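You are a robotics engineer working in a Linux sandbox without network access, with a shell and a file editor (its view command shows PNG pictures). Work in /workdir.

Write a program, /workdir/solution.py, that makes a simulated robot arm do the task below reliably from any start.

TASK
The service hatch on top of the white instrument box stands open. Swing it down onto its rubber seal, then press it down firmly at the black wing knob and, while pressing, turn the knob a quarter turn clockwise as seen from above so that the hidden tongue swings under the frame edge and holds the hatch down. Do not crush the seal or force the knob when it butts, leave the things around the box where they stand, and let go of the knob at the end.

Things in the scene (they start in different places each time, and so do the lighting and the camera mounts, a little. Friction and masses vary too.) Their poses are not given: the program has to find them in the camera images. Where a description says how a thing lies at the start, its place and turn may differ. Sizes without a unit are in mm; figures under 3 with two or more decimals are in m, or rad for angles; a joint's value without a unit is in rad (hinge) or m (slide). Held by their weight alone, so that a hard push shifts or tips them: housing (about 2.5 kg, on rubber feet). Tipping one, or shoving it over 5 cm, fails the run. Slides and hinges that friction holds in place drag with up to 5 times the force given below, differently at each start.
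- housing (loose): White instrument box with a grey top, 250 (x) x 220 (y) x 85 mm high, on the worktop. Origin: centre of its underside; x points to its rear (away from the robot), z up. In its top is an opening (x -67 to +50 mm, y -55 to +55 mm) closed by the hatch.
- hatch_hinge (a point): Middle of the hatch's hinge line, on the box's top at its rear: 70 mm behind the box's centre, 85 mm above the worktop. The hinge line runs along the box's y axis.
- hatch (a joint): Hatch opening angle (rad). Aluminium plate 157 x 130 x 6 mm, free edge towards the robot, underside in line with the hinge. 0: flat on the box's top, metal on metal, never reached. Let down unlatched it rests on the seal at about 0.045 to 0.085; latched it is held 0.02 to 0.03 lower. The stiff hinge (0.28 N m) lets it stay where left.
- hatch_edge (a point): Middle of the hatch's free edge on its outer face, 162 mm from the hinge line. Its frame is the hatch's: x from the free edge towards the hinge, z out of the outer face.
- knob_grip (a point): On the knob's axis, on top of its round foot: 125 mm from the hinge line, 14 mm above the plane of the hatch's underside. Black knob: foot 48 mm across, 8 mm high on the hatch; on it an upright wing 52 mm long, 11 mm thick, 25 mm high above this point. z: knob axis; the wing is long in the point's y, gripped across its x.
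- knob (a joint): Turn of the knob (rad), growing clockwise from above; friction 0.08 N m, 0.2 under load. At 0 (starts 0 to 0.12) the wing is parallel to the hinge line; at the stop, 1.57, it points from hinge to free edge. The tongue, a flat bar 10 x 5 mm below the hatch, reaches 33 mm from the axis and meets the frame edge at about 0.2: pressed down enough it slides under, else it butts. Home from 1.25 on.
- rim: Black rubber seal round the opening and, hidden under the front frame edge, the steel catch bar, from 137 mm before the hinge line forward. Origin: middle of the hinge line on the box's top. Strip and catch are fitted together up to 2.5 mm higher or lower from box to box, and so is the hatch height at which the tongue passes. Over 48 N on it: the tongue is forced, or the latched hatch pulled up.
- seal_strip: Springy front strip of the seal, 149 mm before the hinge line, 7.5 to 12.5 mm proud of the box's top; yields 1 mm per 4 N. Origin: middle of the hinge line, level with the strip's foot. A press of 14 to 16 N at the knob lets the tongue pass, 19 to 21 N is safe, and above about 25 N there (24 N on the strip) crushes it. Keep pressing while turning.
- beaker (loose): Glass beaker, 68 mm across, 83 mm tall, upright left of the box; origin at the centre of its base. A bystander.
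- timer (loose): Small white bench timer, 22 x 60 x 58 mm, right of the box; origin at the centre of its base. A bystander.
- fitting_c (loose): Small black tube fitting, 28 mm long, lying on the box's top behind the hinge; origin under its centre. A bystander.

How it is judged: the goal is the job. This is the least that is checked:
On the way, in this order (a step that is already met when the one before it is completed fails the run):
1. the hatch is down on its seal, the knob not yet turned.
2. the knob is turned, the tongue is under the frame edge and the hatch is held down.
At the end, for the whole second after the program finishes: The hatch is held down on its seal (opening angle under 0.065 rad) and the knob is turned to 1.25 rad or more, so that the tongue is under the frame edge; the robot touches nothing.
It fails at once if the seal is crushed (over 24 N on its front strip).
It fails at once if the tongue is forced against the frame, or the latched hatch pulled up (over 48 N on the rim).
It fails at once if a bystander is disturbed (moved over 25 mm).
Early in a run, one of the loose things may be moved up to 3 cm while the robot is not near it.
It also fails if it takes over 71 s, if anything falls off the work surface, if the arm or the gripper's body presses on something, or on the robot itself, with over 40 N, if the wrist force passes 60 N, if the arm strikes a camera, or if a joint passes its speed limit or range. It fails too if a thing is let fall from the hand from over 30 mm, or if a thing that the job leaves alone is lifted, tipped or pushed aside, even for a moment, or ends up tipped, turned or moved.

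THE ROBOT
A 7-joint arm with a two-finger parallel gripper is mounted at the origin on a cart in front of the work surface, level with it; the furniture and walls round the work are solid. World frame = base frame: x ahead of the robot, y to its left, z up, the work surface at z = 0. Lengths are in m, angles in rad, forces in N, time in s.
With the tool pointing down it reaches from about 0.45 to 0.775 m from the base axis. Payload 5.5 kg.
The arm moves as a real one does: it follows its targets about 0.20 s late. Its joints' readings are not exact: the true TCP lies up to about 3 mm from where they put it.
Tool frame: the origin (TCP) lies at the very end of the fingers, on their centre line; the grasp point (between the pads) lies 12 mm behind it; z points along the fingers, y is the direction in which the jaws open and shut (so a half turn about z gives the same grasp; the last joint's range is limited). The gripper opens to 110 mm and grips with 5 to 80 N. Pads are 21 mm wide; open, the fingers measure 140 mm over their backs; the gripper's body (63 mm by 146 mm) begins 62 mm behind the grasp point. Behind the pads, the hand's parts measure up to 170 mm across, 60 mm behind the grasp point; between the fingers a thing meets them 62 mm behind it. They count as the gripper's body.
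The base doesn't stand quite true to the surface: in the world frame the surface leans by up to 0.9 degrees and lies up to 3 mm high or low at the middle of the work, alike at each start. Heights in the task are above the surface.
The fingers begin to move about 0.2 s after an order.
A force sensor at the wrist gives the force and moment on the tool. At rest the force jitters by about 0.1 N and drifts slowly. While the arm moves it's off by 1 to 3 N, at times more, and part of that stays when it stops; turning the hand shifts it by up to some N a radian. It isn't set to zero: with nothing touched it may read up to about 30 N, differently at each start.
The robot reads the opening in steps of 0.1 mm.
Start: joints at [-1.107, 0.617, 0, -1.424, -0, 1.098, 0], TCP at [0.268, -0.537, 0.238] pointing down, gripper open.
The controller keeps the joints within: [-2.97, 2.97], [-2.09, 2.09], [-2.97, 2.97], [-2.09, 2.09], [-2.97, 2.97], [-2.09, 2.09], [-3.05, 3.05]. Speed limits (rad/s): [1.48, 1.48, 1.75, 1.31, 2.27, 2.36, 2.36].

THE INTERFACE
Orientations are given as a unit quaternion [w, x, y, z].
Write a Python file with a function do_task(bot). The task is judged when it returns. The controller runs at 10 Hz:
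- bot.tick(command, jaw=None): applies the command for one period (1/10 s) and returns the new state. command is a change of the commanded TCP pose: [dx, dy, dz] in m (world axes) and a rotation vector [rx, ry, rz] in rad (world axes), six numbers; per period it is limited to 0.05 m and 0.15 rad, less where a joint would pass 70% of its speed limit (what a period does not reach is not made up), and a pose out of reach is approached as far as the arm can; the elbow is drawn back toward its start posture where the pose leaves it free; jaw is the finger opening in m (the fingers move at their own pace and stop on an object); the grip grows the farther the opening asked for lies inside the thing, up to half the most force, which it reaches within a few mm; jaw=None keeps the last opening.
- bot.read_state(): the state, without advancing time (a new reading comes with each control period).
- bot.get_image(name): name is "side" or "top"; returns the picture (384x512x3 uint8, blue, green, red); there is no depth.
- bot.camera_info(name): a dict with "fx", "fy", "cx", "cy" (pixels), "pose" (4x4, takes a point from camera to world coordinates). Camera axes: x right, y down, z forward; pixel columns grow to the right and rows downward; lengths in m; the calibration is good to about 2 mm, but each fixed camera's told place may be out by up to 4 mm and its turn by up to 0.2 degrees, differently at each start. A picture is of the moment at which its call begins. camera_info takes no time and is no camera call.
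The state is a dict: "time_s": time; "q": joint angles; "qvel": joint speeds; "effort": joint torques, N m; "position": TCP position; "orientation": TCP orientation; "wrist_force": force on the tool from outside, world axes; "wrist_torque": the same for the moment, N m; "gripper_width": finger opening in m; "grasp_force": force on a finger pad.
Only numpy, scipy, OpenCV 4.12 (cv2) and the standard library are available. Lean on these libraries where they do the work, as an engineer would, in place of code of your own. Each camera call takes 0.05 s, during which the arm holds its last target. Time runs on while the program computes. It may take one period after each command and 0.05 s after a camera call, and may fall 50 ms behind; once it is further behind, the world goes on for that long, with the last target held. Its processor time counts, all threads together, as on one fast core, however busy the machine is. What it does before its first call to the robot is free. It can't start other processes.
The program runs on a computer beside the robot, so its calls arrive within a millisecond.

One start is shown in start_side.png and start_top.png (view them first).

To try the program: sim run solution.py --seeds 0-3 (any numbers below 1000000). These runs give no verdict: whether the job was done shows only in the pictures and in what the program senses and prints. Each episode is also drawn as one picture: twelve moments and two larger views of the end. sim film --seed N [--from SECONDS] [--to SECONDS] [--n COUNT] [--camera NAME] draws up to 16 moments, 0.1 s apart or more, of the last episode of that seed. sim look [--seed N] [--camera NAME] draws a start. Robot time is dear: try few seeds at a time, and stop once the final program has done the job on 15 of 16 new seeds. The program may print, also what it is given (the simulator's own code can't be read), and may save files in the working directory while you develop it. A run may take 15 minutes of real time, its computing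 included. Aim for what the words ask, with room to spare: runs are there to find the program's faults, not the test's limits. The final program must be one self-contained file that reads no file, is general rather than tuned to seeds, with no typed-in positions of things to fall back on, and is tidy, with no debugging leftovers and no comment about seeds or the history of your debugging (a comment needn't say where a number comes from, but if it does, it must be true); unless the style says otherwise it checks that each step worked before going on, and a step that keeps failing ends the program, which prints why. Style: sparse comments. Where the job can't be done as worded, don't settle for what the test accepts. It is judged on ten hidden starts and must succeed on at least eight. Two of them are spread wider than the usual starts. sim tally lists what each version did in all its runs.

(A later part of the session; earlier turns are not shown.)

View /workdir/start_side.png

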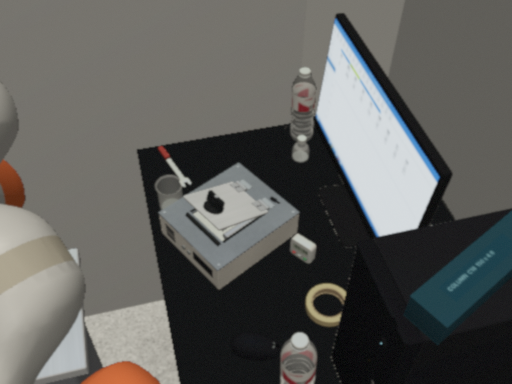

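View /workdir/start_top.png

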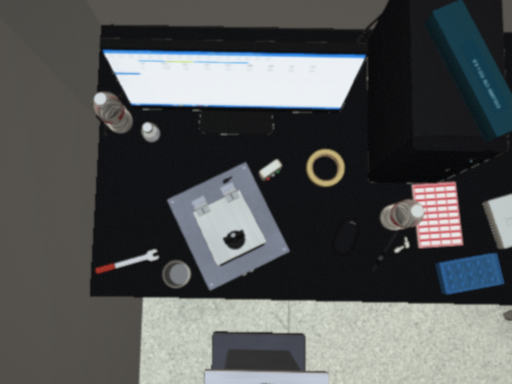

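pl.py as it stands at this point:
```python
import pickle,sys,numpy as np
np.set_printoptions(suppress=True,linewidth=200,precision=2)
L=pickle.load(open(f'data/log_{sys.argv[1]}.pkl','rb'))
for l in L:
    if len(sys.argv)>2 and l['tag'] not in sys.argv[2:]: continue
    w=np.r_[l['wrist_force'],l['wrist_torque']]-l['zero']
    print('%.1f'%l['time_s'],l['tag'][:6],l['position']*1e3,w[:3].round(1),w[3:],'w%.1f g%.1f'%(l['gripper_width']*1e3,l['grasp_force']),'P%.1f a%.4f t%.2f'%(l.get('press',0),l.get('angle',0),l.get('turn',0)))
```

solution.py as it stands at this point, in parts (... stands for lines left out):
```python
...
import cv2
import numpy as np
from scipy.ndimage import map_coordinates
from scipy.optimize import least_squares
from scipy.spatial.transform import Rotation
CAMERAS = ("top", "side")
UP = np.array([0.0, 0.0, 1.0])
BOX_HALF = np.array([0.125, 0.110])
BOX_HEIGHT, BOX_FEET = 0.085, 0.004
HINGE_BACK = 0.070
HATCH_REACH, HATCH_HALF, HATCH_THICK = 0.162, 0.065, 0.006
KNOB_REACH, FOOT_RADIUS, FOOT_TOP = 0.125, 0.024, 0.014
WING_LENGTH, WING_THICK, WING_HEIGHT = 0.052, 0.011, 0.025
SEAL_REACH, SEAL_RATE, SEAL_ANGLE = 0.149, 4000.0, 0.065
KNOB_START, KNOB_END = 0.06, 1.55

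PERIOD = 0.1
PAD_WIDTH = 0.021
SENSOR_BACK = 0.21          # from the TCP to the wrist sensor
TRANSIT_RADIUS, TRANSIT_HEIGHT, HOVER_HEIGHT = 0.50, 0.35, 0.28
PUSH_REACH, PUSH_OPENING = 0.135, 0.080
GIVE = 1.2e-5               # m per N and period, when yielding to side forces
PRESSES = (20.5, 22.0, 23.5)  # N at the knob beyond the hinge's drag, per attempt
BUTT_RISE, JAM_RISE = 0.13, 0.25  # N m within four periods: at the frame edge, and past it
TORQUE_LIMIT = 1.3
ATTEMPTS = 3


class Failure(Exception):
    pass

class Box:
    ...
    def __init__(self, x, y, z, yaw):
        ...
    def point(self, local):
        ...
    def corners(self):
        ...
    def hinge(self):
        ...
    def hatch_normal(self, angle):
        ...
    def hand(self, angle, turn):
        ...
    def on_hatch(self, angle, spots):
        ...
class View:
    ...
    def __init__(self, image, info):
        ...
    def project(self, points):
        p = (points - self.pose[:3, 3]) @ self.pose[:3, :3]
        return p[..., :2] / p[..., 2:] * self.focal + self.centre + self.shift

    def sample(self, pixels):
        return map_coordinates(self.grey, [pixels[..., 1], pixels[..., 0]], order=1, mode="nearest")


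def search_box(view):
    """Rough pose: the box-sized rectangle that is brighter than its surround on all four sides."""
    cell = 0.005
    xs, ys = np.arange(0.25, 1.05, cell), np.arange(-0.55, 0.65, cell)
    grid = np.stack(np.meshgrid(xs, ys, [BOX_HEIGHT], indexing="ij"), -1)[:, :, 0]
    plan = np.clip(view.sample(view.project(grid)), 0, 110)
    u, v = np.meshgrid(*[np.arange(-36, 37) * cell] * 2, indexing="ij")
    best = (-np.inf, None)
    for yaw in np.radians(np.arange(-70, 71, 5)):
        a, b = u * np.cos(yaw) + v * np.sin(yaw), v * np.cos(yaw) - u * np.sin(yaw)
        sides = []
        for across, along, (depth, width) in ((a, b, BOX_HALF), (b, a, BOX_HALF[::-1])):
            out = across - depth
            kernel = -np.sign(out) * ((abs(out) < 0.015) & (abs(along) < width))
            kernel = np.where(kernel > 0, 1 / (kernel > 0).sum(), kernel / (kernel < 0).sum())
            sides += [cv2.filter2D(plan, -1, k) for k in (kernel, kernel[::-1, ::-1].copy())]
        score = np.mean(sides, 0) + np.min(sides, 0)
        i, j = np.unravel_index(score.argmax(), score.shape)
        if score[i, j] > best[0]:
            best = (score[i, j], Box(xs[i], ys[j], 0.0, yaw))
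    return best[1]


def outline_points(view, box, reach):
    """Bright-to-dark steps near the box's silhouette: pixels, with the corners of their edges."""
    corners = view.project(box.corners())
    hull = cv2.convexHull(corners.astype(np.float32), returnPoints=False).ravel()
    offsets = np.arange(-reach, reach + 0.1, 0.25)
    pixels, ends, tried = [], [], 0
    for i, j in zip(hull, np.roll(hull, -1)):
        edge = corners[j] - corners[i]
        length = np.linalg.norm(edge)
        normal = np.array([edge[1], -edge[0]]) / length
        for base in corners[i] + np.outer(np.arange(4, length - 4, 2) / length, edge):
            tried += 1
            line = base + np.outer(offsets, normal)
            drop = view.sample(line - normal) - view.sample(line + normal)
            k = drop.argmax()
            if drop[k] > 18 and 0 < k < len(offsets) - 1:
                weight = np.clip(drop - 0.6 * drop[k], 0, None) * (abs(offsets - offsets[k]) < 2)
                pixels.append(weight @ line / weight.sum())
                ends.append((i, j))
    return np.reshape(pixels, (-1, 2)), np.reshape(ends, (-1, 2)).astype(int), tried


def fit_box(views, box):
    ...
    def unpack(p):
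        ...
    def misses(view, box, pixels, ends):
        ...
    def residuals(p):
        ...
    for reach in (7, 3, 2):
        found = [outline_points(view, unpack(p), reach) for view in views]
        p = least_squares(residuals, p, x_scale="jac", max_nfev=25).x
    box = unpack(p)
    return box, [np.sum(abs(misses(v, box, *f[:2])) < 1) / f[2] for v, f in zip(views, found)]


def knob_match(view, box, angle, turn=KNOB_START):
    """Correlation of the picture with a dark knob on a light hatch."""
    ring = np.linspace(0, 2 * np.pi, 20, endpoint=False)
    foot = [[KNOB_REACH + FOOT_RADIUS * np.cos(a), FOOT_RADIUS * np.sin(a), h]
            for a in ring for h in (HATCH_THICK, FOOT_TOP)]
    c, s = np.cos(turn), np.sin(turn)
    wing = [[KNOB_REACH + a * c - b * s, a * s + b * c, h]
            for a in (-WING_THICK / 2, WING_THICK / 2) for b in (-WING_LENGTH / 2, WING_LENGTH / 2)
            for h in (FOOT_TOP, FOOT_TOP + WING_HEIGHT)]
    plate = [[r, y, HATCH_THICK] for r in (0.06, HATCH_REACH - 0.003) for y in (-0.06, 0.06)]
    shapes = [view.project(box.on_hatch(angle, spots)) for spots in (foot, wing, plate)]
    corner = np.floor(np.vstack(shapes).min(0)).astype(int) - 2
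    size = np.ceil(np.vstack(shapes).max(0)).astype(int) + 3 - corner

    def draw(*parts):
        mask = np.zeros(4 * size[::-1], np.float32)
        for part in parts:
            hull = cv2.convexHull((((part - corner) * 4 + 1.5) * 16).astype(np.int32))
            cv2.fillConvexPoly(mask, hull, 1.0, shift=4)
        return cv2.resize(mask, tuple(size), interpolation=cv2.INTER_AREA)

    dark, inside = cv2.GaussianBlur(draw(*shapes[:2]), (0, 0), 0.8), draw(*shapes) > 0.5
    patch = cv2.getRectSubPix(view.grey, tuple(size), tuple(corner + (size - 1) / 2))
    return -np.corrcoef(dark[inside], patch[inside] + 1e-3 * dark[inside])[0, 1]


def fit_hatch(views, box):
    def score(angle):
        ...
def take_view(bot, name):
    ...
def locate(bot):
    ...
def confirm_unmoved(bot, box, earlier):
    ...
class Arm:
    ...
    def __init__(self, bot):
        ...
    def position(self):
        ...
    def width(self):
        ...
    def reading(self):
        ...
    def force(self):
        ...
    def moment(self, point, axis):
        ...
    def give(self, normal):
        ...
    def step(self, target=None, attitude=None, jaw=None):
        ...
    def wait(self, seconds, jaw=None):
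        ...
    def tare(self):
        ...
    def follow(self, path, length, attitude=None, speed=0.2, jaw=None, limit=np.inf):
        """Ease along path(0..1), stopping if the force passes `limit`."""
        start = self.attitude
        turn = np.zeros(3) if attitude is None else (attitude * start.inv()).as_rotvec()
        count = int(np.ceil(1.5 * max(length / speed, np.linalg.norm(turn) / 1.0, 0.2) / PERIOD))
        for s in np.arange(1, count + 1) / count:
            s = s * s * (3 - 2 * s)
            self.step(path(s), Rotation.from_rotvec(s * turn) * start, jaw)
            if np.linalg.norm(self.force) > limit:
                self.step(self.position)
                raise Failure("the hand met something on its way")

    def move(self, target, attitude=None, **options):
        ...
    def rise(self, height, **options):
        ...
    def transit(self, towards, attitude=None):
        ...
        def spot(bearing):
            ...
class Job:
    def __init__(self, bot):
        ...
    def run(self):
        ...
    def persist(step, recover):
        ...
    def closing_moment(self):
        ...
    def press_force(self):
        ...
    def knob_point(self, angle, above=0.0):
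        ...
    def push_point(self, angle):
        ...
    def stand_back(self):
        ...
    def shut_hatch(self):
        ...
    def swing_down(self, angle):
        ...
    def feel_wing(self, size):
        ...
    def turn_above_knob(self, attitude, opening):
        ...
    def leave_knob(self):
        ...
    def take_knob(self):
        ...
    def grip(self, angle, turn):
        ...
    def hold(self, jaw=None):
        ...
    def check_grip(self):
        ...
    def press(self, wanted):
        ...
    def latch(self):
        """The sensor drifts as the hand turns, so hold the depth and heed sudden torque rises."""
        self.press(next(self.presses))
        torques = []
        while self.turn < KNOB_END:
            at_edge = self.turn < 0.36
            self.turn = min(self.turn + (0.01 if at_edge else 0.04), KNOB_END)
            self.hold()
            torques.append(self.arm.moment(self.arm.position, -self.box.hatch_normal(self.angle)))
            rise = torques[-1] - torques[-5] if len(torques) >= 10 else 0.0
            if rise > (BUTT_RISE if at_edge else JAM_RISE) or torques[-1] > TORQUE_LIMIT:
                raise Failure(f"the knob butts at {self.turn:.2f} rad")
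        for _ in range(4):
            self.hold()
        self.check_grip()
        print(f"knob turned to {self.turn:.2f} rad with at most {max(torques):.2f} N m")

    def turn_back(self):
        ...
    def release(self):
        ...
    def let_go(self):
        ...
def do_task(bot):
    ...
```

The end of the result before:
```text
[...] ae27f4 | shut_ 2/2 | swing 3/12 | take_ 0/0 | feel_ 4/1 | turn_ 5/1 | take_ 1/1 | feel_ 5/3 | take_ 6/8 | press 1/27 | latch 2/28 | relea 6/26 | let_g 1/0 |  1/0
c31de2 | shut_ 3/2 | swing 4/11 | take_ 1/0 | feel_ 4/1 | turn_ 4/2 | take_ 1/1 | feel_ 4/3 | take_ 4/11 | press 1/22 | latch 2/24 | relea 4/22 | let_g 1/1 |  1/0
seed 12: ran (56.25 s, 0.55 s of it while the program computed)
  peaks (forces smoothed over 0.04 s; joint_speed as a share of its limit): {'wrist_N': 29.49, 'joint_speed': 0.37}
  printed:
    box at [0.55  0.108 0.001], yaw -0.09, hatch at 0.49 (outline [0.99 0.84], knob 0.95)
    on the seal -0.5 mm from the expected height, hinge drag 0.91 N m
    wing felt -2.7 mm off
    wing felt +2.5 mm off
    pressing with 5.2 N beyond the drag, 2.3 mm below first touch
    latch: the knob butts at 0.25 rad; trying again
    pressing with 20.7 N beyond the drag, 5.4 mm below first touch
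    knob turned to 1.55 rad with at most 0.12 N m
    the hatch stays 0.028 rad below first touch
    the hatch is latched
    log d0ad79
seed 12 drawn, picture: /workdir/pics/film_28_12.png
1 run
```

```bash
cd /workdir; python3 pl.py ae27f4 latch release | awk 'NR%3==0 || (NR>58 && NR<76)'
cat > dr.py <<'E'
import pickle,glob,numpy as np
for f in sorted(glob.glob('data/log_*.pkl')):
    L=pickle.load(open(f,'rb'))
    W=lambda l:np.r_[l['wrist_force'],l['wrist_torque']]-l['zero']
    T=[l for l in L if l['tag']=='latch']
    z=np.array([W(l)[5] for l in T]);t=np.array([l['turn'] for l in T])
    i=np.where(t<.075)[0][-1]; z=z[i:];t=t[i:]
    r=z[4:]-z[:-4];tt=t[4:]
    print(f[9:15],'end drift',np.mean([W(l) for l in L[-4:]],0).round(2),'rise edge %.2f later %.2f'%(r[5:][tt[5:]<.41].max(),r[(tt>.41)&(tt<1.55)].max()))
E
python3 dr.py
```

```text
37.4 latch [483.79  48.71 103.71] [ 0.6  0.4 26.5] [0.11 0.03 0.35] w10.9 g40.5 P20.6 a0.0239 t0.09
37.7 latch [483.78  48.72 103.71] [ 0.3  0.5 25.8] [0.09 0.03 0.35] w10.9 g40.5 P19.4 a0.0239 t0.12
38.0 latch [483.76  48.72 103.71] [-0.2  0.3 25.8] [0.06 0.02 0.37] w10.9 g40.5 P18.5 a0.0239 t0.15
38.3 latch [483.76  48.72 103.71] [ 0.4  0.3 26.1] [ 0.04 -0.03  0.38] w10.9 g40.5 P19.3 a0.0239 t0.18
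38.6 latch [483.76  48.72 103.72] [ 0.5 -0.4 26.5] [ 0.05 -0.07  0.39] w10.9 g40.5 P19.7 a0.0239 t0.21
38.9 latch [483.76  48.71 103.72] [ 0.5  0.2 26.2] [ 0.06 -0.1   0.38] w10.9 g40.5 P19.1 a0.0239 t0.24
39.2 latch [483.77  48.71 103.72] [ 0.1  0.3 25.9] [ 0.07 -0.14  0.41] w10.9 g40.5 P17.8 a0.0239 t0.27
39.5 latch [483.77  48.71 103.72] [ 0.7 -0.4 26.4] [ 0.05 -0.18  0.41] w10.9 g40.5 P19.1 a0.0239 t0.30
39.8 latch [483.78  48.7  103.72] [ 0.7  0.1 25.6] [ 0.04 -0.2   0.42] w10.9 g40.5 P18.0 a0.0239 t0.33
40.1 latch [483.79  48.7  103.72] [ 1.1 -0.5 26.1] [ 0.06 -0.21  0.42] w10.9 g40.5 P19.2 a0.0239 t0.36
40.4 latch [483.79  48.69 103.72] [ 0.5 -0.4 26.8] [ 0.05 -0.28  0.47] w10.9 g40.5 P18.2 a0.0239 t0.48
40.7 latch [483.81  48.67 103.73] [ 0.5  0.1 26.8] [ 0.01 -0.35  0.52] w10.9 g40.4 P17.6 a0.0239 t0.60
41.0 latch [483.83  48.66 103.73] [-0.  -0.1 26.3] [-0.04 -0.43  0.59] w10.9 g40.4 P15.6 a0.0239 t0.72
41.3 latch [483.85  48.64 103.74] [ 1.1 -1.8 26.4] [-0.09 -0.51  0.63] w10.9 g40.3 P17.0 a0.0239 t0.84
41.6 latch [483.86  48.6  103.74] [ 0.5 -1.8 25.8] [-0.08 -0.58  0.71] w10.9 g40.3 P14.9 a0.0239 t0.96
41.9 latch [483.88  48.57 103.75] [ 0.7 -0.8 26.8] [-0.07 -0.64  0.77] w10.9 g40.4 P15.6 a0.0239 t1.08
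42.2 latch [483.89  48.55 103.75] [ 0.4  0.1 26.6] [-0.1  -0.68  0.83] w10.9 g40.5 P14.6 a0.0239 t1.20
42.5 latch [483.9   48.52 103.76] [ 0.5 -0.7 27.8] [-0.17 -0.75  0.88] w10.9 g40.5 P15.4 a0.0239 t1.32
42.8 latch [483.91  48.5  103.76] [ 1.2 -0.9 27. ] [-0.25 -0.8   0.96] w10.9 g40.6 P15.5 a0.0239 t1.44
43.0 latch [483.92  48.48 103.76] [ 1.  -0.3 27.9] [-0.28 -0.83  0.99] w10.9 g40.6 P15.8 a0.0239 t1.52
43.1 latch [483.92  48.47 103.76] [ 0.9 -0.  27. ] [-0.31 -0.84  1.  ] w10.9 g40.6 P14.6 a0.0239 t1.55
43.2 latch [483.92  48.47 103.76] [ 0.7 -0.1 27.3] [-0.34 -0.85  1.01] w10.9 g40.6 P14.5 a0.0239 t1.55
43.3 latch [483.95  48.45 103.76] [ 1.  -0.7 27. ] [-0.39 -0.91  1.02] w10.9 g40.6 P14.2 a0.0239 t1.55
43.4 latch [483.94  48.45 103.76] [ 1.2 -0.6 26.8] [-0.39 -0.95  1.04] w10.9 g40.6 P14.0 a0.0239 t1.55
43.5 latch [483.95  48.45 103.76] [ 1.  -0.7 26.8] [-0.37 -0.94  1.04] w10.9 g40.6 P13.8 a0.0239 t1.55
43.6 releas [483.95  48.45 103.76] [ 0.9 -0.6 26.5] [-0.34 -0.97  1.04] w10.9 g40.6 P13.0 a0.0255 t1.55
43.7 releas [483.91  48.45 103.81] [ 1.6 -0.4 23.5] [-0.3  -1.03  1.04] w10.9 g40.5 P11.0 a0.0271 t1.55
43.8 releas [483.91  48.45 103.88] [ 2.3 -0.3 19. ] [-0.25 -1.23  1.03] w10.9 g40.4 P6.3 a0.0287 t1.55
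43.9 releas [483.9   48.45 103.97] [ 3.2  0.1 14.4] [-0.21 -1.45  1.03] w10.9 g40.2 P1.9 a0.0303 t1.55
44.0 releas [483.91  48.45 104.09] [ 3.4  0.2 11.2] [-0.22 -1.49  1.04] w10.9 g40.1 P-1.2 a0.0319 t1.55
44.1 releas [483.86  48.43 104.2 ] [ 3.  -0.1  7.7] [-0.27 -1.51  1.05] w10.9 g40.0 P-5.3 a0.0335 t1.55
44.2 releas [483.59  48.79 104.32] [0.7 5.8 8.2] [ 1.16 -0.63  0.68] w13.5 g4.0 P-1.9 a0.0351 t1.55
44.3 releas [483.52  48.74 104.44] [-0.   4.3  5.7] [ 0.88 -0.55  0.7 ] w13.9 g2.9 P-5.0 a0.0367 t1.55
44.4 releas [483.48  48.68 104.57] [0.  2.5 3.4] [ 0.59 -0.49  0.69] w13.9 g1.7 P-6.5 a0.0383 t1.55
44.5 releas [483.44  48.61 104.71] [-0.2  1.   1.1] [ 0.26 -0.45  0.69] w14.0 g0.7 P-8.8 a0.0399 t1.55
44.6 releas [483.4   48.54 104.86] [-0.1 -0.1  0.2] [ 0.06 -0.39  0.69] w14.0 g0.0 P-9.1 a0.0415 t1.55
44.9 releas [483.45  48.56 105.43] [-0.6 -0.1 -0.3] [ 0.05 -0.39  0.69] w14.0 g0.0 P-10.4 a0.0463 t1.55
45.2 releas [483.54  48.56 106.03] [-0.8  0.  -0.2] [ 0.04 -0.4   0.7 ] w14.0 g0.0 P-10.7 a0.0511 t1.55
45.5 releas [483.62  48.57 106.63] [-0.4 -0.3  0. ] [ 0.06 -0.41  0.69] w14.0 g0.0 P-9.9 a0.0559 t1.55
45.8 releas [483.7   48.56 107.22] [-0.6  0.3 -0.3] [ 0.04 -0.41  0.69] w14.0 g0.0 P-10.4 a0.0607 t1.55
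46.1 releas [483.79  48.56 107.82] [-0.4 -0.1 -0. ] [ 0.06 -0.44  0.71] w14.0 g0.0 P-10.2 a0.0655 t1.55
2fcde0 end drift [ 0.32  0.32 -0.54  0.03 -0.07  0.53] rise edge 0.03 later 0.08
32942b end drift [ 0.21 -0.85 -0.13 -0.17  0.02  0.  ] rise edge 0.01 later 0.02
5b6d32 end drift [ 0.46 -0.03 -0.45  0.02 -0.01  0.1 ] rise edge 0.01 later 0.03
8a83f0 end drift [-0.57  0.12  0.08  0.11 -0.01  0.27] rise edge 0.02 later 0.09
922055 end drift [ 0.95 -0.42  0.37 -0.05 -0.06  0.1 ] rise edge 0.05 later 0.03
ab5fdc end drift [ 0.16 -0.03 -0.13  0.01 -0.01 -0.03] rise edge 0.01 later 0.01
ae27f4 end drift [-0.51 -0.04  0.11  0.07 -0.44  0.7 ] rise edge 0.04 later 0.10
c31de2 end drift [-0.06 -0.13 -0.05 -0.05 -0.06  0.03] rise edge 0.01 later 0.02
c7b6c8 end drift [-0.05 -0.19  0.   -0.11  0.22 -0.05] rise edge 0.04 later 0.03
d0ad79 end drift [-0.36 -0.14 -0.1   0.01 -0.15 -0.48] rise edge 0.01 later -0.01
d5dfdf end drift [-0.43 -0.27  0.16  0.    0.06 -0.02] rise edge 0.01 later 0.02
da25aa end drift [ 0.22  0.43  0.1   0.15  0.08 -0.14] rise edge 0.01 later 0.00
e63e80 end drift [-0.09  0.77 -0.26  0.05 -0.2  -0.1 ] rise edge 0.01 later 0.01
```

```bash
cd /workdir; python3 - <<'E'
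s=open('solution.py').read()
def rep(a,b):
    global s
    assert a in s,a
    s=s.replace(a,b)
rep("TORQUE_LIMIT = 1.3","TORQUE_LIMIT = 1.5")
rep('rad with at most {max(torques):.2f} N m")','rad")')
rep("def knob_match(view, box, angle, turn=KNOB_START):","def knob_match(view, box, angle):")
rep("c, s = np.cos(turn), np.sin(turn)","c, s = np.cos(KNOB_START), np.sin(KNOB_START)")
rep("np.linalg.norm(turn) / 1.0, 0.2)","np.linalg.norm(turn) / SPIN, 0.2)")
rep("PAD_WIDTH = 0.021\n","SPIN = 1.0\nPAD_WIDTH = 0.021\n")
rep('''0.21          # from''','0.21  # from')
rep('''1.2e-5               # m per''','1.2e-5  # m per')
rep('''        """Bright-to-dark''' if False else "def search_box(view):","def search_box(view):")
open('solution.py','w').write(s)
E
sed -n '1,75p;185,520p' solution.py
```

```text
"""Shut the service hatch, press it onto its seal and latch it with the wing knob.

The cameras give the box's pose and the hatch's angle. The seal's height, the hinge's drag
and the knob's axis are then found by touch. The press is set as a moment about the hinge,
over and above the drag, because only that part reaches the seal.
"""
import cv2
import numpy as np
from scipy.ndimage import map_coordinates
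from scipy.optimize import least_squares
from scipy.spatial.transform import Rotation

CAMERAS = ("top", "side")
UP = np.array([0.0, 0.0, 1.0])

BOX_HALF = np.array([0.125, 0.110])
BOX_HEIGHT, BOX_FEET = 0.085, 0.004
HINGE_BACK = 0.070
HATCH_REACH, HATCH_HALF, HATCH_THICK = 0.162, 0.065, 0.006
KNOB_REACH, FOOT_RADIUS, FOOT_TOP = 0.125, 0.024, 0.014
WING_LENGTH, WING_THICK, WING_HEIGHT = 0.052, 0.011, 0.025
SEAL_REACH, SEAL_RATE, SEAL_ANGLE = 0.149, 4000.0, 0.065
KNOB_START, KNOB_END = 0.06, 1.55

PERIOD = 0.1
SPIN = 1.0
PAD_WIDTH = 0.021
SENSOR_BACK = 0.21  # from the TCP to the wrist sensor
TRANSIT_RADIUS, TRANSIT_HEIGHT, HOVER_HEIGHT = 0.50, 0.35, 0.28
PUSH_REACH, PUSH_OPENING = 0.135, 0.080
GIVE = 1.2e-5  # m per N and period, when yielding to side forces
PRESSES = (20.5, 22.0, 23.5)  # N at the knob beyond the hinge's drag, per attempt
BUTT_RISE, JAM_RISE = 0.13, 0.25  # N m within four periods: at the frame edge, and past it
TORQUE_LIMIT = 1.5
ATTEMPTS = 3


class Failure(Exception):
    pass


class Box:
    """The housing's pose: centre of its underside and turn about the vertical."""

    def __init__(self, x, y, z, yaw):
        self.origin, self.yaw = np.array([x, y, z]), yaw
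        self.axes = Rotation.from_rotvec(yaw * UP).as_matrix()

    def point(self, local):
        return self.origin + np.asarray(local) @ self.axes.T

    def corners(self):
        return self.point([[i * BOX_HALF[0], j * BOX_HALF[1], z]
                           for i in (-1, 1) for j in (-1, 1) for z in (BOX_FEET, BOX_HEIGHT)])

    def hinge(self):
        return self.point([HINGE_BACK, 0, BOX_HEIGHT])

    def hatch_normal(self, angle):
        return self.axes @ [np.sin(angle), 0, np.cos(angle)]

    def hand(self, angle, turn):
        """Hand square to the hatch, jaws along the hinge line, then turned clockwise."""
        return Rotation.from_euler("ZYZ", [self.yaw, np.pi + angle, turn])

    def on_hatch(self, angle, spots):
        """World places of spots given as (from the hinge line, along it, above the underside)."""
        r, y, h = np.asarray(spots, float).T
        c, s = np.cos(angle), np.sin(angle)
        return self.point(np.stack([HINGE_BACK - r * c + h * s, y, BOX_HEIGHT + r * s + h * c], -1))


class View:
    """One grey picture with its calibration. `shift` absorbs the calibration's error."""



def fit_hatch(views, box):
    def score(angle):
        return np.mean([knob_match(view, box, angle) for view in views])

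    angle = max(np.arange(0.03, 1.4, 0.04), key=score)
    angle = max(angle + np.arange(-0.04, 0.041, 0.005), key=score)
    return angle, score(angle)


def take_view(bot, name):
    return View(bot.get_image(name), bot.camera_info(name))


def locate(bot):
    views = [take_view(bot, name) for name in CAMERAS]
    box, shares = fit_box(views, search_box(views[0]))
    angle, match = fit_hatch(views, box)
    print(f"box at {box.origin.round(3)}, yaw {box.yaw:.2f}, hatch at {angle:.2f} "
          f"(outline {np.round(shares, 2)}, knob {match:.2f})")
    if shares[0] < 0.6 or shares[1] < 0.35 or match < 0.7:
        raise Failure("the box and its knob are not recognised in the pictures")
    return box, angle, views[1]


def confirm_unmoved(bot, box, earlier):
    """Compare the silhouette in the side camera, which sees under the hand, with the earlier one."""
    view = take_view(bot, "side")
    view.shift = earlier.shift
    before, ends, _ = outline_points(earlier, box, 3)
    now = outline_points(view, box, 3)[0]
    kept = np.linalg.norm(before[:, None] - now, axis=2).min(1, initial=np.inf) < 1.0
    corners = view.project(box.corners())
    along = corners[ends[kept, 1]] - corners[ends[kept, 0]]
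    along /= np.linalg.norm(along, axis=1, keepdims=True)
    # Matches on edges of one direction alone would not rule out a slide along them.
    if np.linalg.eigvalsh(along.T @ along)[0] < 0.2 * len(before):
        raise Failure("the box has moved")


class Arm:
    """Keeps the commanded pose and the force sensor's zero."""

    def __init__(self, bot):
        self.bot, self.state = bot, bot.read_state()
        self.target = self.position
        self.attitude = Rotation.from_quat(np.roll(self.state["orientation"], -1))
        self.zero = self.reading

    @property
    def position(self):
        return np.array(self.state["position"])

    @property
    def width(self):
        return self.state["gripper_width"]

    @property
    def reading(self):
        return np.r_[self.state["wrist_force"], self.state["wrist_torque"]]

    @property
    def force(self):
        return (self.reading - self.zero)[:3]

    def moment(self, point, axis):
        """Moment that the hand exerts about a line."""
        wrench = self.reading - self.zero
        sensor = self.position - SENSOR_BACK * self.attitude.apply(UP)
        return -(wrench[3:] + np.cross(sensor - point, wrench[:3])) @ axis

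    def give(self, normal):
        """One period's yielding to the force across `normal`."""
        return GIVE * (self.force - (self.force @ normal) * normal)

    def step(self, target=None, attitude=None, jaw=None):
        target = self.target if target is None else target
        attitude = self.attitude if attitude is None else attitude
        turn = (attitude * self.attitude.inv()).as_rotvec()
        self.state = self.bot.tick(np.r_[target - self.target, turn], jaw)
        self.target, self.attitude = target, attitude

    def wait(self, seconds, jaw=None):
        readings = []
        for _ in range(round(seconds / PERIOD)):
            self.step(jaw=jaw)
            readings.append(self.reading)
        return readings

    def tare(self):
        self.zero = np.mean(self.wait(0.8)[-4:], 0)

    def follow(self, path, length, attitude=None, speed=0.2, jaw=None, limit=np.inf):
        """Ease along path(0..1), stopping if the force passes `limit`."""
        start = self.attitude
        turn = np.zeros(3) if attitude is None else (attitude * start.inv()).as_rotvec()
        count = int(np.ceil(1.5 * max(length / speed, np.linalg.norm(turn) / SPIN, 0.2) / PERIOD))
        for s in np.arange(1, count + 1) / count:
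            s = s * s * (3 - 2 * s)
            self.step(path(s), Rotation.from_rotvec(s * turn) * start, jaw)
            if np.linalg.norm(self.force) > limit:
                self.step(self.position)
                raise Failure("the hand met something on its way")

    def move(self, target, attitude=None, **options):
        start = self.target
        self.follow(lambda s: start + s * (target - start), np.linalg.norm(target - start),
                    attitude, **options)

    def rise(self, height, **options):
        self.move(np.r_[self.target[:2], max(height, self.target[2])], **options)

    def transit(self, towards, attitude=None):
        """Go round the base, above the things on the desk, to face `towards`."""
        def spot(bearing):
            return np.array([TRANSIT_RADIUS * np.cos(bearing), TRANSIT_RADIUS * np.sin(bearing),
                             TRANSIT_HEIGHT])

        first, last = (np.arctan2(p[1], p[0]) for p in (self.target, towards))
        self.move(spot(first), speed=0.25, jaw=PUSH_OPENING)
        self.follow(lambda s: spot(first + s * (last - first)), TRANSIT_RADIUS * abs(last - first),
                    attitude, speed=0.35)


class Job:
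    def __init__(self, bot):
        self.bot, self.arm = bot, Arm(bot)
        self.lookout = self.arm.position
        self.box = None
        self.drag = 0.0
        self.angle, self.turn = SEAL_ANGLE, KNOB_START
        self.presses = iter(PRESSES)

    def run(self):
        self.persist(self.shut_hatch, self.stand_back)
        self.persist(self.take_knob, self.leave_knob)
        self.persist(self.latch, self.turn_back)
        self.release()

    @staticmethod
    def persist(step, recover):
        for attempt in range(1, ATTEMPTS + 1):
            try:
                return step()
            except Failure as why:
                if attempt == ATTEMPTS:
                    raise Failure(f"{step.__name__} keeps failing: {why}") from why
                print(f"{step.__name__}: {why}; trying again")
                recover()

    def closing_moment(self):
        return self.arm.moment(self.box.hinge(), -self.box.axes[:, 1])

    def press_force(self):
        return (self.closing_moment() - self.drag) / KNOB_REACH

    def knob_point(self, angle, above=0.0):
        return self.box.on_hatch(angle, [KNOB_REACH, 0, FOOT_TOP + above])

    def push_point(self, angle):
        """TCP with the near edges of the upright fingers on the hatch, astride the knob."""
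        return (self.box.on_hatch(angle, [PUSH_REACH, 0, HATCH_THICK])
                + self.box.axes[:, 0] * PAD_WIDTH / 2)

    def stand_back(self):
        self.arm.rise(HOVER_HEIGHT)
        self.arm.transit(self.lookout)
        self.arm.wait(0.4)

    def shut_hatch(self):
        arm = self.arm
        self.box, angle, view = locate(self.bot)
        angle += 0.15
        start, upright = self.push_point(angle), self.box.hand(0, 0)
        arm.transit(start, upright)
        arm.move(np.r_[start[:2], HOVER_HEIGHT])
        arm.tare()
        confirm_unmoved(self.bot, self.box, view)
        arm.move(start, speed=0.1, limit=12)
        arm.tare()
        confirm_unmoved(self.bot, self.box, view)
        self.swing_down(angle)

    def swing_down(self, angle):
        """Push along the hatch's arc until the seal pushes back."""
        arm, slip, moments = self.arm, np.zeros(3), []
        while len(moments) < 14 or moments[-1] < np.median(moments[5:13]) + 0.5:
            slow = angle < 0.19
            angle -= 0.003 if slow else 0.018
            slip += arm.give(self.box.hatch_normal(angle))
            arm.step(self.push_point(angle) + slip)
            if slow:
                moments.append(self.closing_moment())
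            if np.linalg.norm(arm.force) > 26:
                raise Failure("the hatch is blocked")
            if angle < -0.03:
                raise Failure("the seal was not felt")
        arm.wait(0.4)
        drag, load, height = np.median(moments[5:-5]), self.closing_moment(), arm.position[2]
        arm.move(arm.target + 0.016 * UP, speed=0.04)
        arm.wait(0.4)
        self.drag = drag - self.closing_moment()

        squeeze = (load - drag) / (SEAL_RATE * SEAL_REACH ** 2)
        error = height - self.push_point(SEAL_ANGLE - squeeze)[2]
        print(f"on the seal {error * 1e3:+.1f} mm from the expected height, "
              f"hinge drag {self.drag:.2f} N m")
        if abs(error) > 0.009:
            raise Failure("the hatch stopped away from its seal")
        self.box.origin[2] += error

    def feel_wing(self, size):
        """Close the jaws slowly until one touches the wing, and correct the box's place by it."""
        arm = self.arm
        arm.tare()
        axis, jaw = arm.attitude.apply([0, 1, 0]), arm.width
        while abs(arm.force @ axis) < 1.2 and arm.state["grasp_force"] < 1.0:
            jaw -= 0.001 if jaw > size + 0.016 else 0.0005
            if jaw < size - 0.005:
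                raise Failure("the wing is not between the fingers")
            arm.step(jaw=jaw)
        push, width = arm.force @ axis, arm.width
        wing = arm.position + axis * np.sign(push) * max(width - size, 0) / 2
        offset = (wing - self.knob_point(SEAL_ANGLE, 0.006)) @ axis
        print(f"wing felt {offset * 1e3:+.1f} mm off")
        self.box.origin += offset * axis
        arm.step(jaw=width + 0.006)

    def turn_above_knob(self, attitude, opening):
        clear = self.knob_point(SEAL_ANGLE, WING_HEIGHT + 0.010)
        self.arm.move(clear, speed=0.08)
        self.arm.move(clear, attitude)
        self.arm.zero = self.arm.wait(0.4, jaw=opening)[-1]

    def leave_knob(self):
        self.arm.wait(0.4, jaw=self.arm.width + 0.006)
        self.turn_above_knob(self.box.hand(SEAL_ANGLE, 0), PUSH_OPENING)

    def take_knob(self):
        """Find the knob's axis along the wing, then across it, and grip."""
        arm = self.arm
        arm.move(self.knob_point(SEAL_ANGLE, 0.006), self.box.hand(SEAL_ANGLE, 0),
                 speed=0.03, limit=10)
        self.feel_wing(WING_LENGTH)
        self.turn_above_knob(self.grip(SEAL_ANGLE, KNOB_START), 0.042)
        arm.move(self.knob_point(SEAL_ANGLE, 0.006), speed=0.03, limit=10)
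        self.feel_wing(WING_THICK)
        arm.move(self.knob_point(SEAL_ANGLE, 0.001), speed=0.03)
        arm.wait(0.3)
        arm.step(jaw=WING_THICK + 0.003)
        arm.tare()

        # The fingertips go down onto the knob's foot, so that the press does not rely on friction.
        self.angle = SEAL_ANGLE + 0.001 / KNOB_REACH
        while arm.force[2] < 1.5:
            self.angle -= 0.0016
            if self.angle < SEAL_ANGLE - 0.04:
                raise Failure("the knob's foot was not felt")
            arm.step(self.knob_point(self.angle))
        for jaw in np.r_[np.linspace(0.013, 0.009, 8), np.linspace(0.008, 0.002, 7)]:
            self.hold(jaw)
        self.check_grip()

    def grip(self, angle, turn):
        return self.box.hand(angle, turn - np.pi / 2)

    def hold(self, jaw=None):
        """One period on the knob at the present angle and turn, yielding to side forces."""
        self.box.origin += self.arm.give(self.box.hatch_normal(self.angle))
        self.arm.step(self.knob_point(self.angle), self.grip(self.angle, self.turn), jaw)

    def check_grip(self):
        if abs(self.arm.width - WING_THICK) > 0.003 or self.arm.state["grasp_force"] < 10:
            raise Failure("the wing is not held squarely")

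    def press(self, wanted):
        rate = SEAL_RATE * SEAL_REACH ** 2 / KNOB_REACH
        errors = []
        while len(errors) < 4 or abs(np.mean(errors[-4:])) > 0.4 or abs(errors[-1]) > 0.8:
            errors.append(wanted - self.press_force())
            self.angle -= np.clip(0.15 * errors[-1] / rate, -0.002, 0.002)
            if self.angle < SEAL_ANGLE - 0.052 or len(errors) > 60:
                raise Failure("the press does not settle at the wanted force")
            self.hold()
        print(f"pressing with {self.press_force():.1f} N beyond the drag, "
              f"{(SEAL_ANGLE - self.angle) * KNOB_REACH * 1e3:.1f} mm below first touch")

    def latch(self):
        """The sensor drifts as the hand turns, so hold the depth and heed sudden torque rises."""
        self.press(next(self.presses))
        torques = []
        while self.turn < KNOB_END:
            at_edge = self.turn < 0.36
            self.turn = min(self.turn + (0.01 if at_edge else 0.04), KNOB_END)
            self.hold()
            torques.append(self.arm.moment(self.arm.position, -self.box.hatch_normal(self.angle)))
            rise = torques[-1] - torques[-5] if len(torques) >= 10 else 0.0
            if rise > (BUTT_RISE if at_edge else JAM_RISE) or torques[-1] > TORQUE_LIMIT:
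                raise Failure(f"the knob butts at {self.turn:.2f} rad")
        for _ in range(4):
            self.hold()
        self.check_grip()
        print(f"knob turned to {self.turn:.2f} rad")

    def turn_back(self):
        for self.turn in np.linspace(self.turn, KNOB_START, int(self.turn / 0.04) + 2)[1:]:
            self.hold()
        for _ in range(4):
            self.hold()

    def release(self):
        """Ease off the press and feel how far the hatch follows."""
        arm, trace = self.arm, []
        eased = max(arm.force[2] - 12, 12)
        while self.angle < SEAL_ANGLE:
            self.angle += 0.0016
            self.hold(WING_THICK + 0.003 if arm.force[2] < eased else None)
            trace.append((arm.position[2], arm.force[2]))
        height, force = np.transpose(trace)
        parted = height[np.argmax(force < np.mean(force[-3:]) + 1.5)]
        held = (self.knob_point(SEAL_ANGLE)[2] - parted) / KNOB_REACH
        print(f"the hatch stays {held:.3f} rad below first touch")
        if held < 0.01:
            raise Failure("the hatch came up again")

    def let_go(self):
        arm = self.arm
        arm.wait(0.4, jaw=arm.width + 0.006)
        arm.move(arm.target + 0.045 * UP, speed=0.08)


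def do_task(bot):
    job = Job(bot)
    try:
        job.run()
```

```bash
cd /workdir; python3 - <<'E'
s=open('solution.py').read()
def rep(a,b):
    global s
    assert a in s,a
    s=s.replace(a,b)
rep("moments[-1] < np.median(moments[5:13]) + 0.5","min(moments[-2:]) < np.median(moments[5:13]) + 0.35")
rep("for y in (-0.06, 0.06)]","for y in (-0.06, 0.06)]")
rep("HATCH_REACH, HATCH_HALF, HATCH_THICK = 0.162, 0.065, 0.006","HATCH_REACH, HATCH_THICK = 0.162, 0.006")
rep('''    def rise(self, height, **options):
        self.move(np.r_[self.target[:2], max(height, self.target[2])], **options)
''','''    def rise(self, height):
        self.move(np.r_[self.target[:2], max(height, self.target[2])])
''')
rep('''        arm = self.arm
        self.box, angle, view = locate(self.bot)
''','''        arm, earlier = self.arm, self.box
        self.box, angle, view = locate(self.bot)
        # The same pose twice means that the hand hid the box, not that the box moved.
        steady = earlier is not None and np.allclose(earlier.corners(), self.box.corners(), atol=0.002)
''')
rep('''        arm.tare()
        confirm_unmoved(self.bot, self.box, view)
''','''        arm.tare()
        if not steady:
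            confirm_unmoved(self.bot, self.box, view)
''')
rep('''    def turn_back(self):
        for self.turn in np.linspace(self.turn, KNOB_START, int(self.turn / 0.04) + 2)[1:]:
            self.hold()
''','''    def turn_back(self):
        while self.turn > KNOB_START:
            self.turn = max(self.turn - 0.04, KNOB_START)
            self.hold()
''')
open('solution.py','w').write(s)
E
sim run solution.py --seeds 100-107 | tee f1.log
```

```text
seed 100: ran (51.21 s, 0.31 s of it while the program computed)
  peaks (forces smoothed over 0.04 s; joint_speed as a share of its limit): {'wrist_N': 25.59, 'joint_speed': 0.37}
  printed:
    box at [0.52  0.118 0.001], yaw -0.24, hatch at 0.68 (outline [0.98 0.88], knob 0.97)
    on the seal +1.3 mm from the expected height, hinge drag 0.81 N m
    wing felt +4.4 mm off
    wing felt +1.3 mm off
    pressing with 20.2 N beyond the drag, 5.2 mm below first touch
    knob turned to 1.55 rad
    the hatch stays 0.034 rad below first touch
    the hatch is latched
seed 101: ran (50.23 s, 0.33 s of it while the program computed)
  peaks (forces smoothed over 0.04 s; joint_speed as a share of its limit): {'wrist_N': 22.28, 'joint_speed': 0.37}
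  printed:
    box at [0.603 0.071 0.   ], yaw 0.07, hatch at 0.47 (outline [0.98 0.84], knob 0.96)
    on the seal +2.6 mm from the expected height, hinge drag 0.71 N m
    wing felt +1.2 mm off
    wing felt +2.7 mm off
    pressing with 20.4 N beyond the drag, 5.1 mm below first touch
    knob turned to 1.55 rad
    the hatch stays 0.032 rad below first touch
    the hatch is latched
seed 102: ran (50.78 s, 0.28 s of it while the program computed)
  peaks (forces smoothed over 0.04 s; joint_speed as a share of its limit): {'wrist_N': 24.19, 'joint_speed': 0.37}
  printed:
    box at [ 0.575  0.067 -0.   ], yaw -0.18, hatch at 0.65 (outline [0.99 0.88], knob 0.97)
    on the seal +2.4 mm from the expected height, hinge drag 0.67 N m
    wing felt +1.2 mm off
    wing felt +5.2 mm off
    pressing with 20.1 N beyond the drag, 5.3 mm below first touch
    knob turned to 1.55 rad
    the hatch stays 0.031 rad below first touch
    the hatch is latched
seed 103: ran (48.83 s, 0.33 s of it while the program computed)
  peaks (forces smoothed over 0.04 s; joint_speed as a share of its limit): {'wrist_N': 22.33, 'joint_speed': 0.37}
  printed:
    box at [0.582 0.182 0.   ], yaw 0.19, hatch at 0.42 (outline [0.98 0.84], knob 0.96)
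    on the seal +2.3 mm from the expected height, hinge drag 0.80 N m
    wing felt -7.2 mm off
    wing felt +2.9 mm off
    pressing with 19.8 N beyond the drag, 5.0 mm below first touch
    knob turned to 1.55 rad
    the hatch stays 0.029 rad below first touch
    the hatch is latched
seed 104: ran (50.41 s, 0.31 s of it while the program computed)
  peaks (forces smoothed over 0.04 s; joint_speed as a share of its limit): {'wrist_N': 22.88, 'joint_speed': 0.37}
  printed:
    box at [0.56  0.108 0.001], yaw -0.44, hatch at 0.46 (outline [0.98 0.9 ], knob 0.96)
    on the seal +1.7 mm from the expected height, hinge drag 0.60 N m
    wing felt +0.9 mm off
    wing felt -1.4 mm off
    pressing with 20.1 N beyond the drag, 4.8 mm below first touch
    knob turned to 1.55 rad
    the hatch stays 0.031 rad below first touch
    the hatch is latched
seed 105: ran (50.73 s, 0.33 s of it while the program computed)
  peaks (forces smoothed over 0.04 s; joint_speed as a share of its limit): {'wrist_N': 22.72, 'joint_speed': 0.37}
  printed:
    box at [ 0.591  0.236 -0.   ], yaw -0.10, hatch at 0.49 (outline [0.98 0.87], knob 0.96)
    on the seal +0.6 mm from the expected height, hinge drag 0.48 N m
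    wing felt -2.7 mm off
    wing felt +5.0 mm off
    pressing with 20.6 N beyond the drag, 5.3 mm below first touch
    knob turned to 1.55 rad
    the hatch stays 0.029 rad below first touch
    the hatch is latched
seed 106: ran (50.68 s, 0.28 s of it while the program computed)
  peaks (forces smoothed over 0.04 s; joint_speed as a share of its limit): {'wrist_N': 28.91, 'joint_speed': 0.37}
  printed:
    box at [0.566 0.124 0.001], yaw -0.42, hatch at 0.42 (outline [0.98 0.91], knob 0.96)
    on the seal -0.8 mm from the expected height, hinge drag 0.73 N m
    wing felt +1.4 mm off
    wing felt +4.7 mm off
    pressing with 20.0 N beyond the drag, 5.2 mm below first touch
    knob turned to 1.55 rad
    the hatch stays 0.028 rad below first touch
    the hatch is latched
seed 107: ran (51.62 s, 0.32 s of it while the program computed)
  peaks (forces smoothed over 0.04 s; joint_speed as a share of its limit): {'wrist_N': 26.71, 'joint_speed': 0.37}
  printed:
    box at [0.612 0.035 0.001], yaw 0.25, hatch at 0.43 (outline [0.98 0.9 ], knob 0.96)
    on the seal +0.7 mm from the expected height, hinge drag 0.73 N m
    wing felt +2.0 mm off
    wing felt -0.5 mm off
    pressing with 20.1 N beyond the drag, 5.2 mm below first touch
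    knob turned to 1.55 rad
    the hatch stays 0.028 rad below first touch
    the hatch is latched
seed 100 drawn, picture: /workdir/pics/film_36_100.png
seed 101 drawn, picture: /workdir/pics/film_36_101.png
seed 102 drawn, picture: /workdir/pics/film_36_102.png
seed 103 drawn, picture: /workdir/pics/film_36_103.png
seed 104 drawn, picture: /workdir/pics/film_36_104.png
seed 105 drawn, picture: /workdir/pics/film_36_105.png
seed 106 drawn, picture: /workdir/pics/film_36_106.png
seed 107 drawn, picture: /workdir/pics/film_36_107.png
8 run
```

```bash
cd /workdir; sim run solution.py --seeds 108-115 | tee f2.log | grep -v drawn; python3 - <<'E'
import cv2,glob,numpy as np
T=[];U=[]
for s in range(100,116):
    im=cv2.imread(glob.glob(f'pics/film_*_{s}.png')[0])
    end=im[675:,600:][130:400,150:450]; st=cv2.resize(im[:225,:300],(600,450),interpolation=cv2.INTER_CUBIC)[130:400,150:450]
    t=np.hstack([st,end]);cv2.putText(t,str(s),(5,20),0,.6,(0,255,255),2);T.append(t)
for k in (0,1): cv2.imwrite(f'ends{k}.png',np.vstack([np.hstack(T[i:i+2]) for i in range(8*k,8*k+8,2)]))
E
```

View /workdir/ends0.png

View /workdir/ends1.png

```text
seed 108: ran (49.13 s, 0.23 s of it while the program computed)
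  peaks (forces smoothed over 0.04 s; joint_speed as a share of its limit): {'wrist_N': 22.44, 'joint_speed': 0.37}
  printed:
    box at [0.593 0.09  0.001], yaw -0.42, hatch at 0.45 (outline [0.97 0.9 ], knob 0.96)
    on the seal +1.0 mm from the expected height, hinge drag 0.30 N m
    wing felt -1.2 mm off
    wing felt +6.3 mm off
    pressing with 20.1 N beyond the drag, 5.2 mm below first touch
    knob turned to 1.55 rad
    the hatch stays 0.028 rad below first touch
    the hatch is latched
seed 109: ran (51.17 s, 0.47 s of it while the program computed)
  peaks (forces smoothed over 0.04 s; joint_speed as a share of its limit): {'wrist_N': 26.14, 'joint_speed': 0.37}
  printed:
    box at [0.603 0.053 0.001], yaw 0.09, hatch at 0.67 (outline [0.93 0.85], knob 0.96)
    on the seal +0.8 mm from the expected height, hinge drag 0.87 N m
    wing felt +2.7 mm off
    wing felt +4.0 mm off
    pressing with 20.0 N beyond the drag, 5.3 mm below first touch
    knob turned to 1.55 rad
    the hatch stays 0.029 rad below first touch
    the hatch is latched
seed 110: ran (50.39 s, 0.39 s of it while the program computed)
  peaks (forces smoothed over 0.04 s; joint_speed as a share of its limit): {'wrist_N': 25.07, 'joint_speed': 0.37}
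  printed:
    box at [0.613 0.064 0.   ], yaw -0.01, hatch at 0.48 (outline [0.97 0.75], knob 0.95)
    on the seal +2.9 mm from the expected height, hinge drag 0.95 N m
    wing felt +2.9 mm off
    wing felt +1.4 mm off
    pressing with 20.0 N beyond the drag, 5.3 mm below first touch
    knob turned to 1.55 rad
    the hatch stays 0.029 rad below first touch
    the hatch is latched
seed 111: ran (49.02 s, 0.22 s of it while the program computed)
  peaks (forces smoothed over 0.04 s; joint_speed as a share of its limit): {'wrist_N': 23.23, 'joint_speed': 0.37}
  printed:
    box at [0.528 0.034 0.001], yaw 0.34, hatch at 0.45 (outline [0.93 0.91], knob 0.96)
    on the seal +2.2 mm from the expected height, hinge drag 0.85 N m
    wing felt +3.9 mm off
    wing felt +2.0 mm off
    pressing with 20.8 N beyond the drag, 5.2 mm below first touch
    knob turned to 1.55 rad
    the hatch stays 0.033 rad below first touch
    the hatch is latched
seed 112: ran (48.28 s, 0.18 s of it while the program computed)
  peaks (forces smoothed over 0.04 s; joint_speed as a share of its limit): {'wrist_N': 23.5, 'joint_speed': 0.38}
  printed:
    box at [0.575 0.133 0.   ], yaw -0.77, hatch at 0.38 (outline [0.86 0.87], knob 0.96)
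    on the seal +2.4 mm from the expected height, hinge drag 0.81 N m
    wing felt -4.9 mm off
    wing felt +3.7 mm off
    pressing with 19.8 N beyond the drag, 4.8 mm below first touch
    knob turned to 1.55 rad
    the hatch stays 0.031 rad below first touch
    the hatch is latched
seed 113: ran (50.2 s, 0.3 s of it while the program computed)
  peaks (forces smoothed over 0.04 s; joint_speed as a share of its limit): {'wrist_N': 26.68, 'joint_speed': 0.36}
  printed:
    box at [0.489 0.027 0.   ], yaw 0.02, hatch at 0.62 (outline [0.99 0.8 ], knob 0.96)
    on the seal +0.3 mm from the expected height, hinge drag 0.80 N m
    wing felt -0.8 mm off
    wing felt +3.6 mm off
    pressing with 20.4 N beyond the drag, 4.7 mm below first touch
    knob turned to 1.55 rad
    the hatch stays 0.030 rad below first touch
    the hatch is latched
seed 114: ran (51.9 s, 0.3 s of it while the program computed)
  peaks (forces smoothed over 0.04 s; joint_speed as a share of its limit): {'wrist_N': 28.95, 'joint_speed': 0.37}
  printed:
    box at [0.624 0.089 0.001], yaw -0.19, hatch at 0.60 (outline [0.97 0.83], knob 0.95)
    on the seal -1.4 mm from the expected height, hinge drag 0.95 N m
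    wing felt +2.7 mm off
    wing felt +2.2 mm off
    pressing with 20.3 N beyond the drag, 5.3 mm below first touch
    knob turned to 1.55 rad
    the hatch stays 0.026 rad below first touch
    the hatch is latched
seed 115: ran (49.16 s, 0.36 s of it while the program computed)
  peaks (forces smoothed over 0.04 s; joint_speed as a share of its limit): {'wrist_N': 21.18, 'joint_speed': 0.37}
  printed:
    box at [0.62  0.035 0.   ], yaw 0.25, hatch at 0.55 (outline [0.96 0.88], knob 0.96)
    on the seal +4.1 mm from the expected height, hinge drag 0.80 N m
    wing felt +3.5 mm off
    wing felt +3.5 mm off
    pressing with 20.1 N beyond the drag, 5.2 mm below first touch
    knob turned to 1.55 rad
    the hatch stays 0.033 rad below first touch
    the hatch is latched
8 run
```

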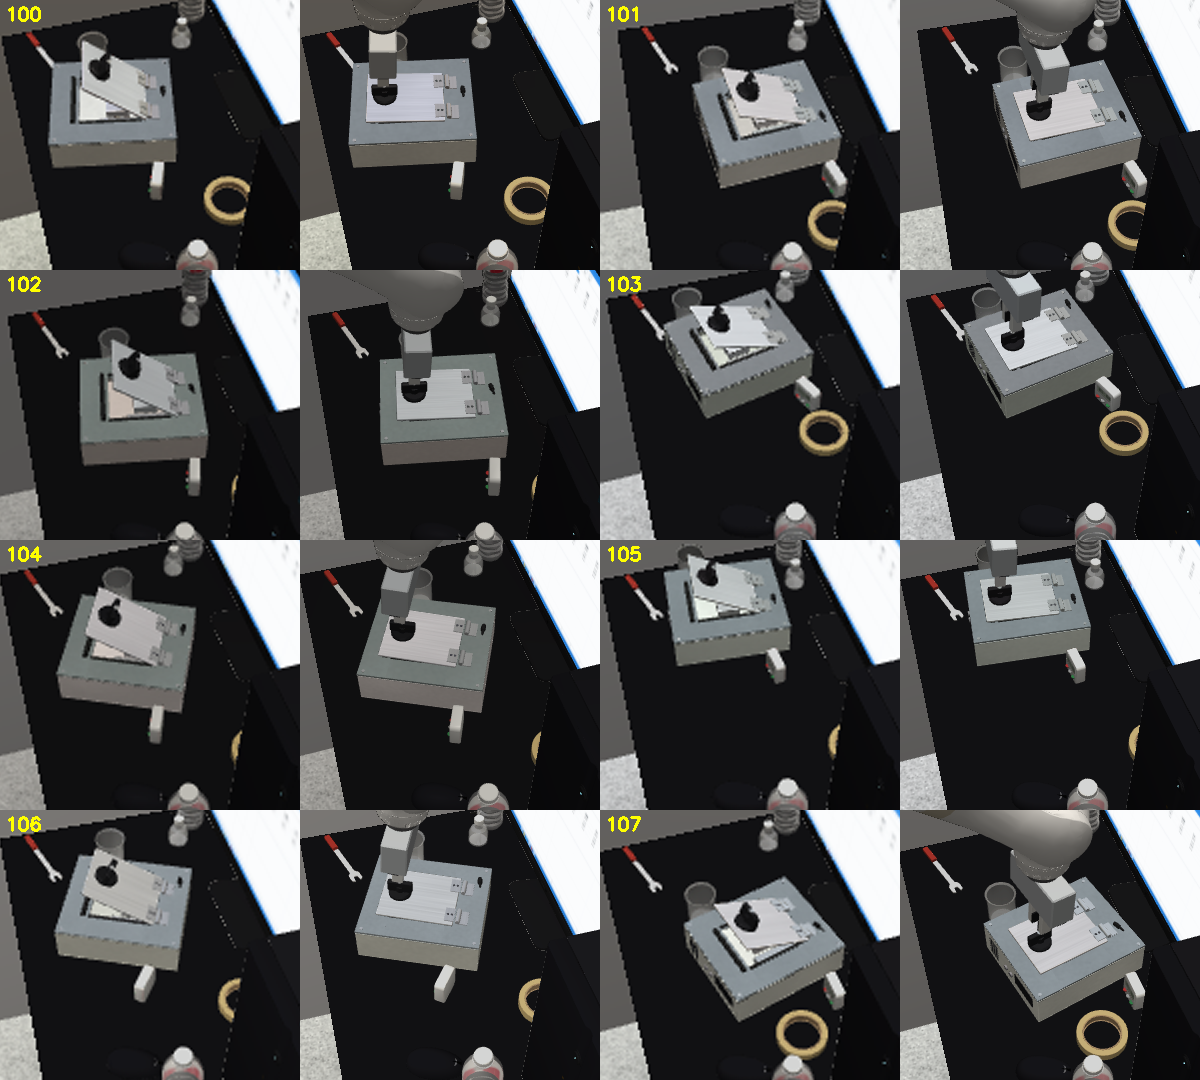

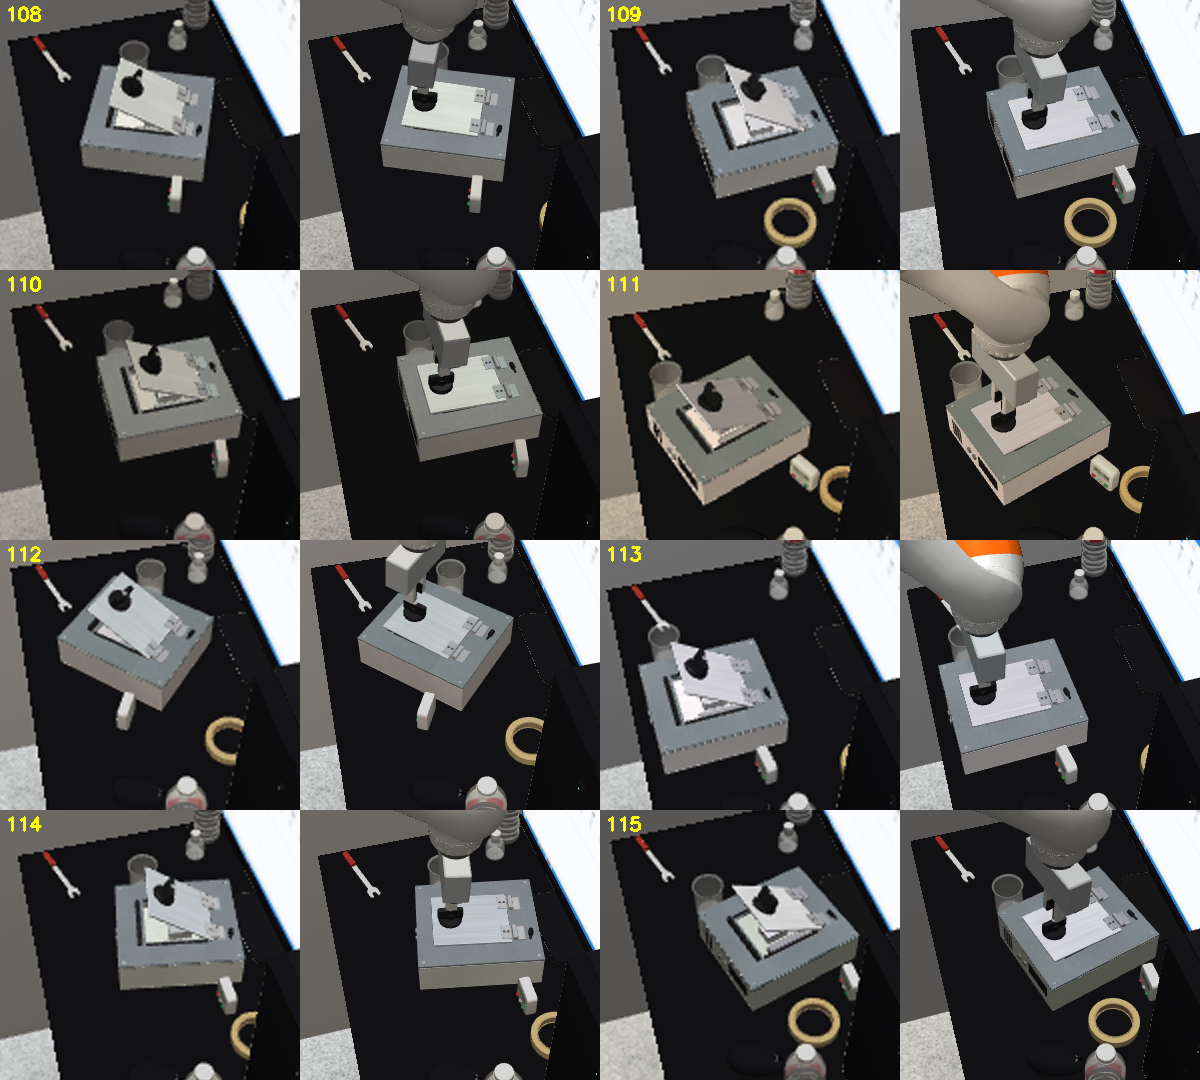

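```bash
cd /workdir; sim tally; mkdir -p dev; mv cap.* dev.py dr.py exp*.py m*.p* pk.py pl.py t[fmv].py vis.py *.log ends*.png data dev/; rm -rf __pycache__; ls; grep -nE "seed|open\(|pickle" solution.py; tail -12 solution.py
```

```text
version 1, cap.py: 12 runs, on seeds 0-11; peak wrist force 0 N, highest fall 0 mm, largest shift of a thing to be left alone 0 mm
version 2, exp.py: 1 runs, on seeds 0; peak wrist force 17 N, highest fall 0 mm, largest shift of a thing to be left alone 0 mm
version 3, dev.py: 1 runs, on seeds 0; peak wrist force 25 N, highest fall 0 mm, largest shift of a thing to be left alone 0 mm
version 4, dev.py: 2 runs, on seeds 1-2; peak wrist force 25 N, highest fall 0 mm, largest shift of a thing to be left alone 0 mm
version 5, dev.py: 1 runs, on seeds 3; peak wrist force 17 N, highest fall 0 mm, largest shift of a thing to be left alone 0 mm
version 6, dev.py: 1 runs, on seeds 3; peak wrist force 20 N, highest fall 0 mm, largest shift of a thing to be left alone 0 mm
version 7, dev.py: 6 runs, on seeds 4-9; peak wrist force 28 N, highest fall 0 mm, largest shift of a thing to be left alone 0 mm
version 8, dev.py: 3 runs, on seeds 6,10-11; peak wrist force 28 N, highest fall 0 mm, largest shift of a thing to be left alone 0 mm
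version 9, dev.py: 1 runs, on seeds 12; peak wrist force 30 N, highest fall 0 mm, largest shift of a thing to be left alone 0 mm
version 10, solution.py as it stands: 16 runs, on seeds 100-115; peak wrist force 29 N, highest fall 0 mm, largest shift of a thing to be left alone 0 mm
dev
pics
solution.py
start_side.png
start_top.png
        arm.move(arm.target + 0.045 * UP, speed=0.08)


def do_task(bot):
    job = Job(bot)
    try:
        job.run()
        print("the hatch is latched")
    except Failure as why:
        print(f"giving up: {why}")
    job.let_go()
    job.arm.wait(0.5)
mv: cannot stat 'cap.log': No such file or directory
```

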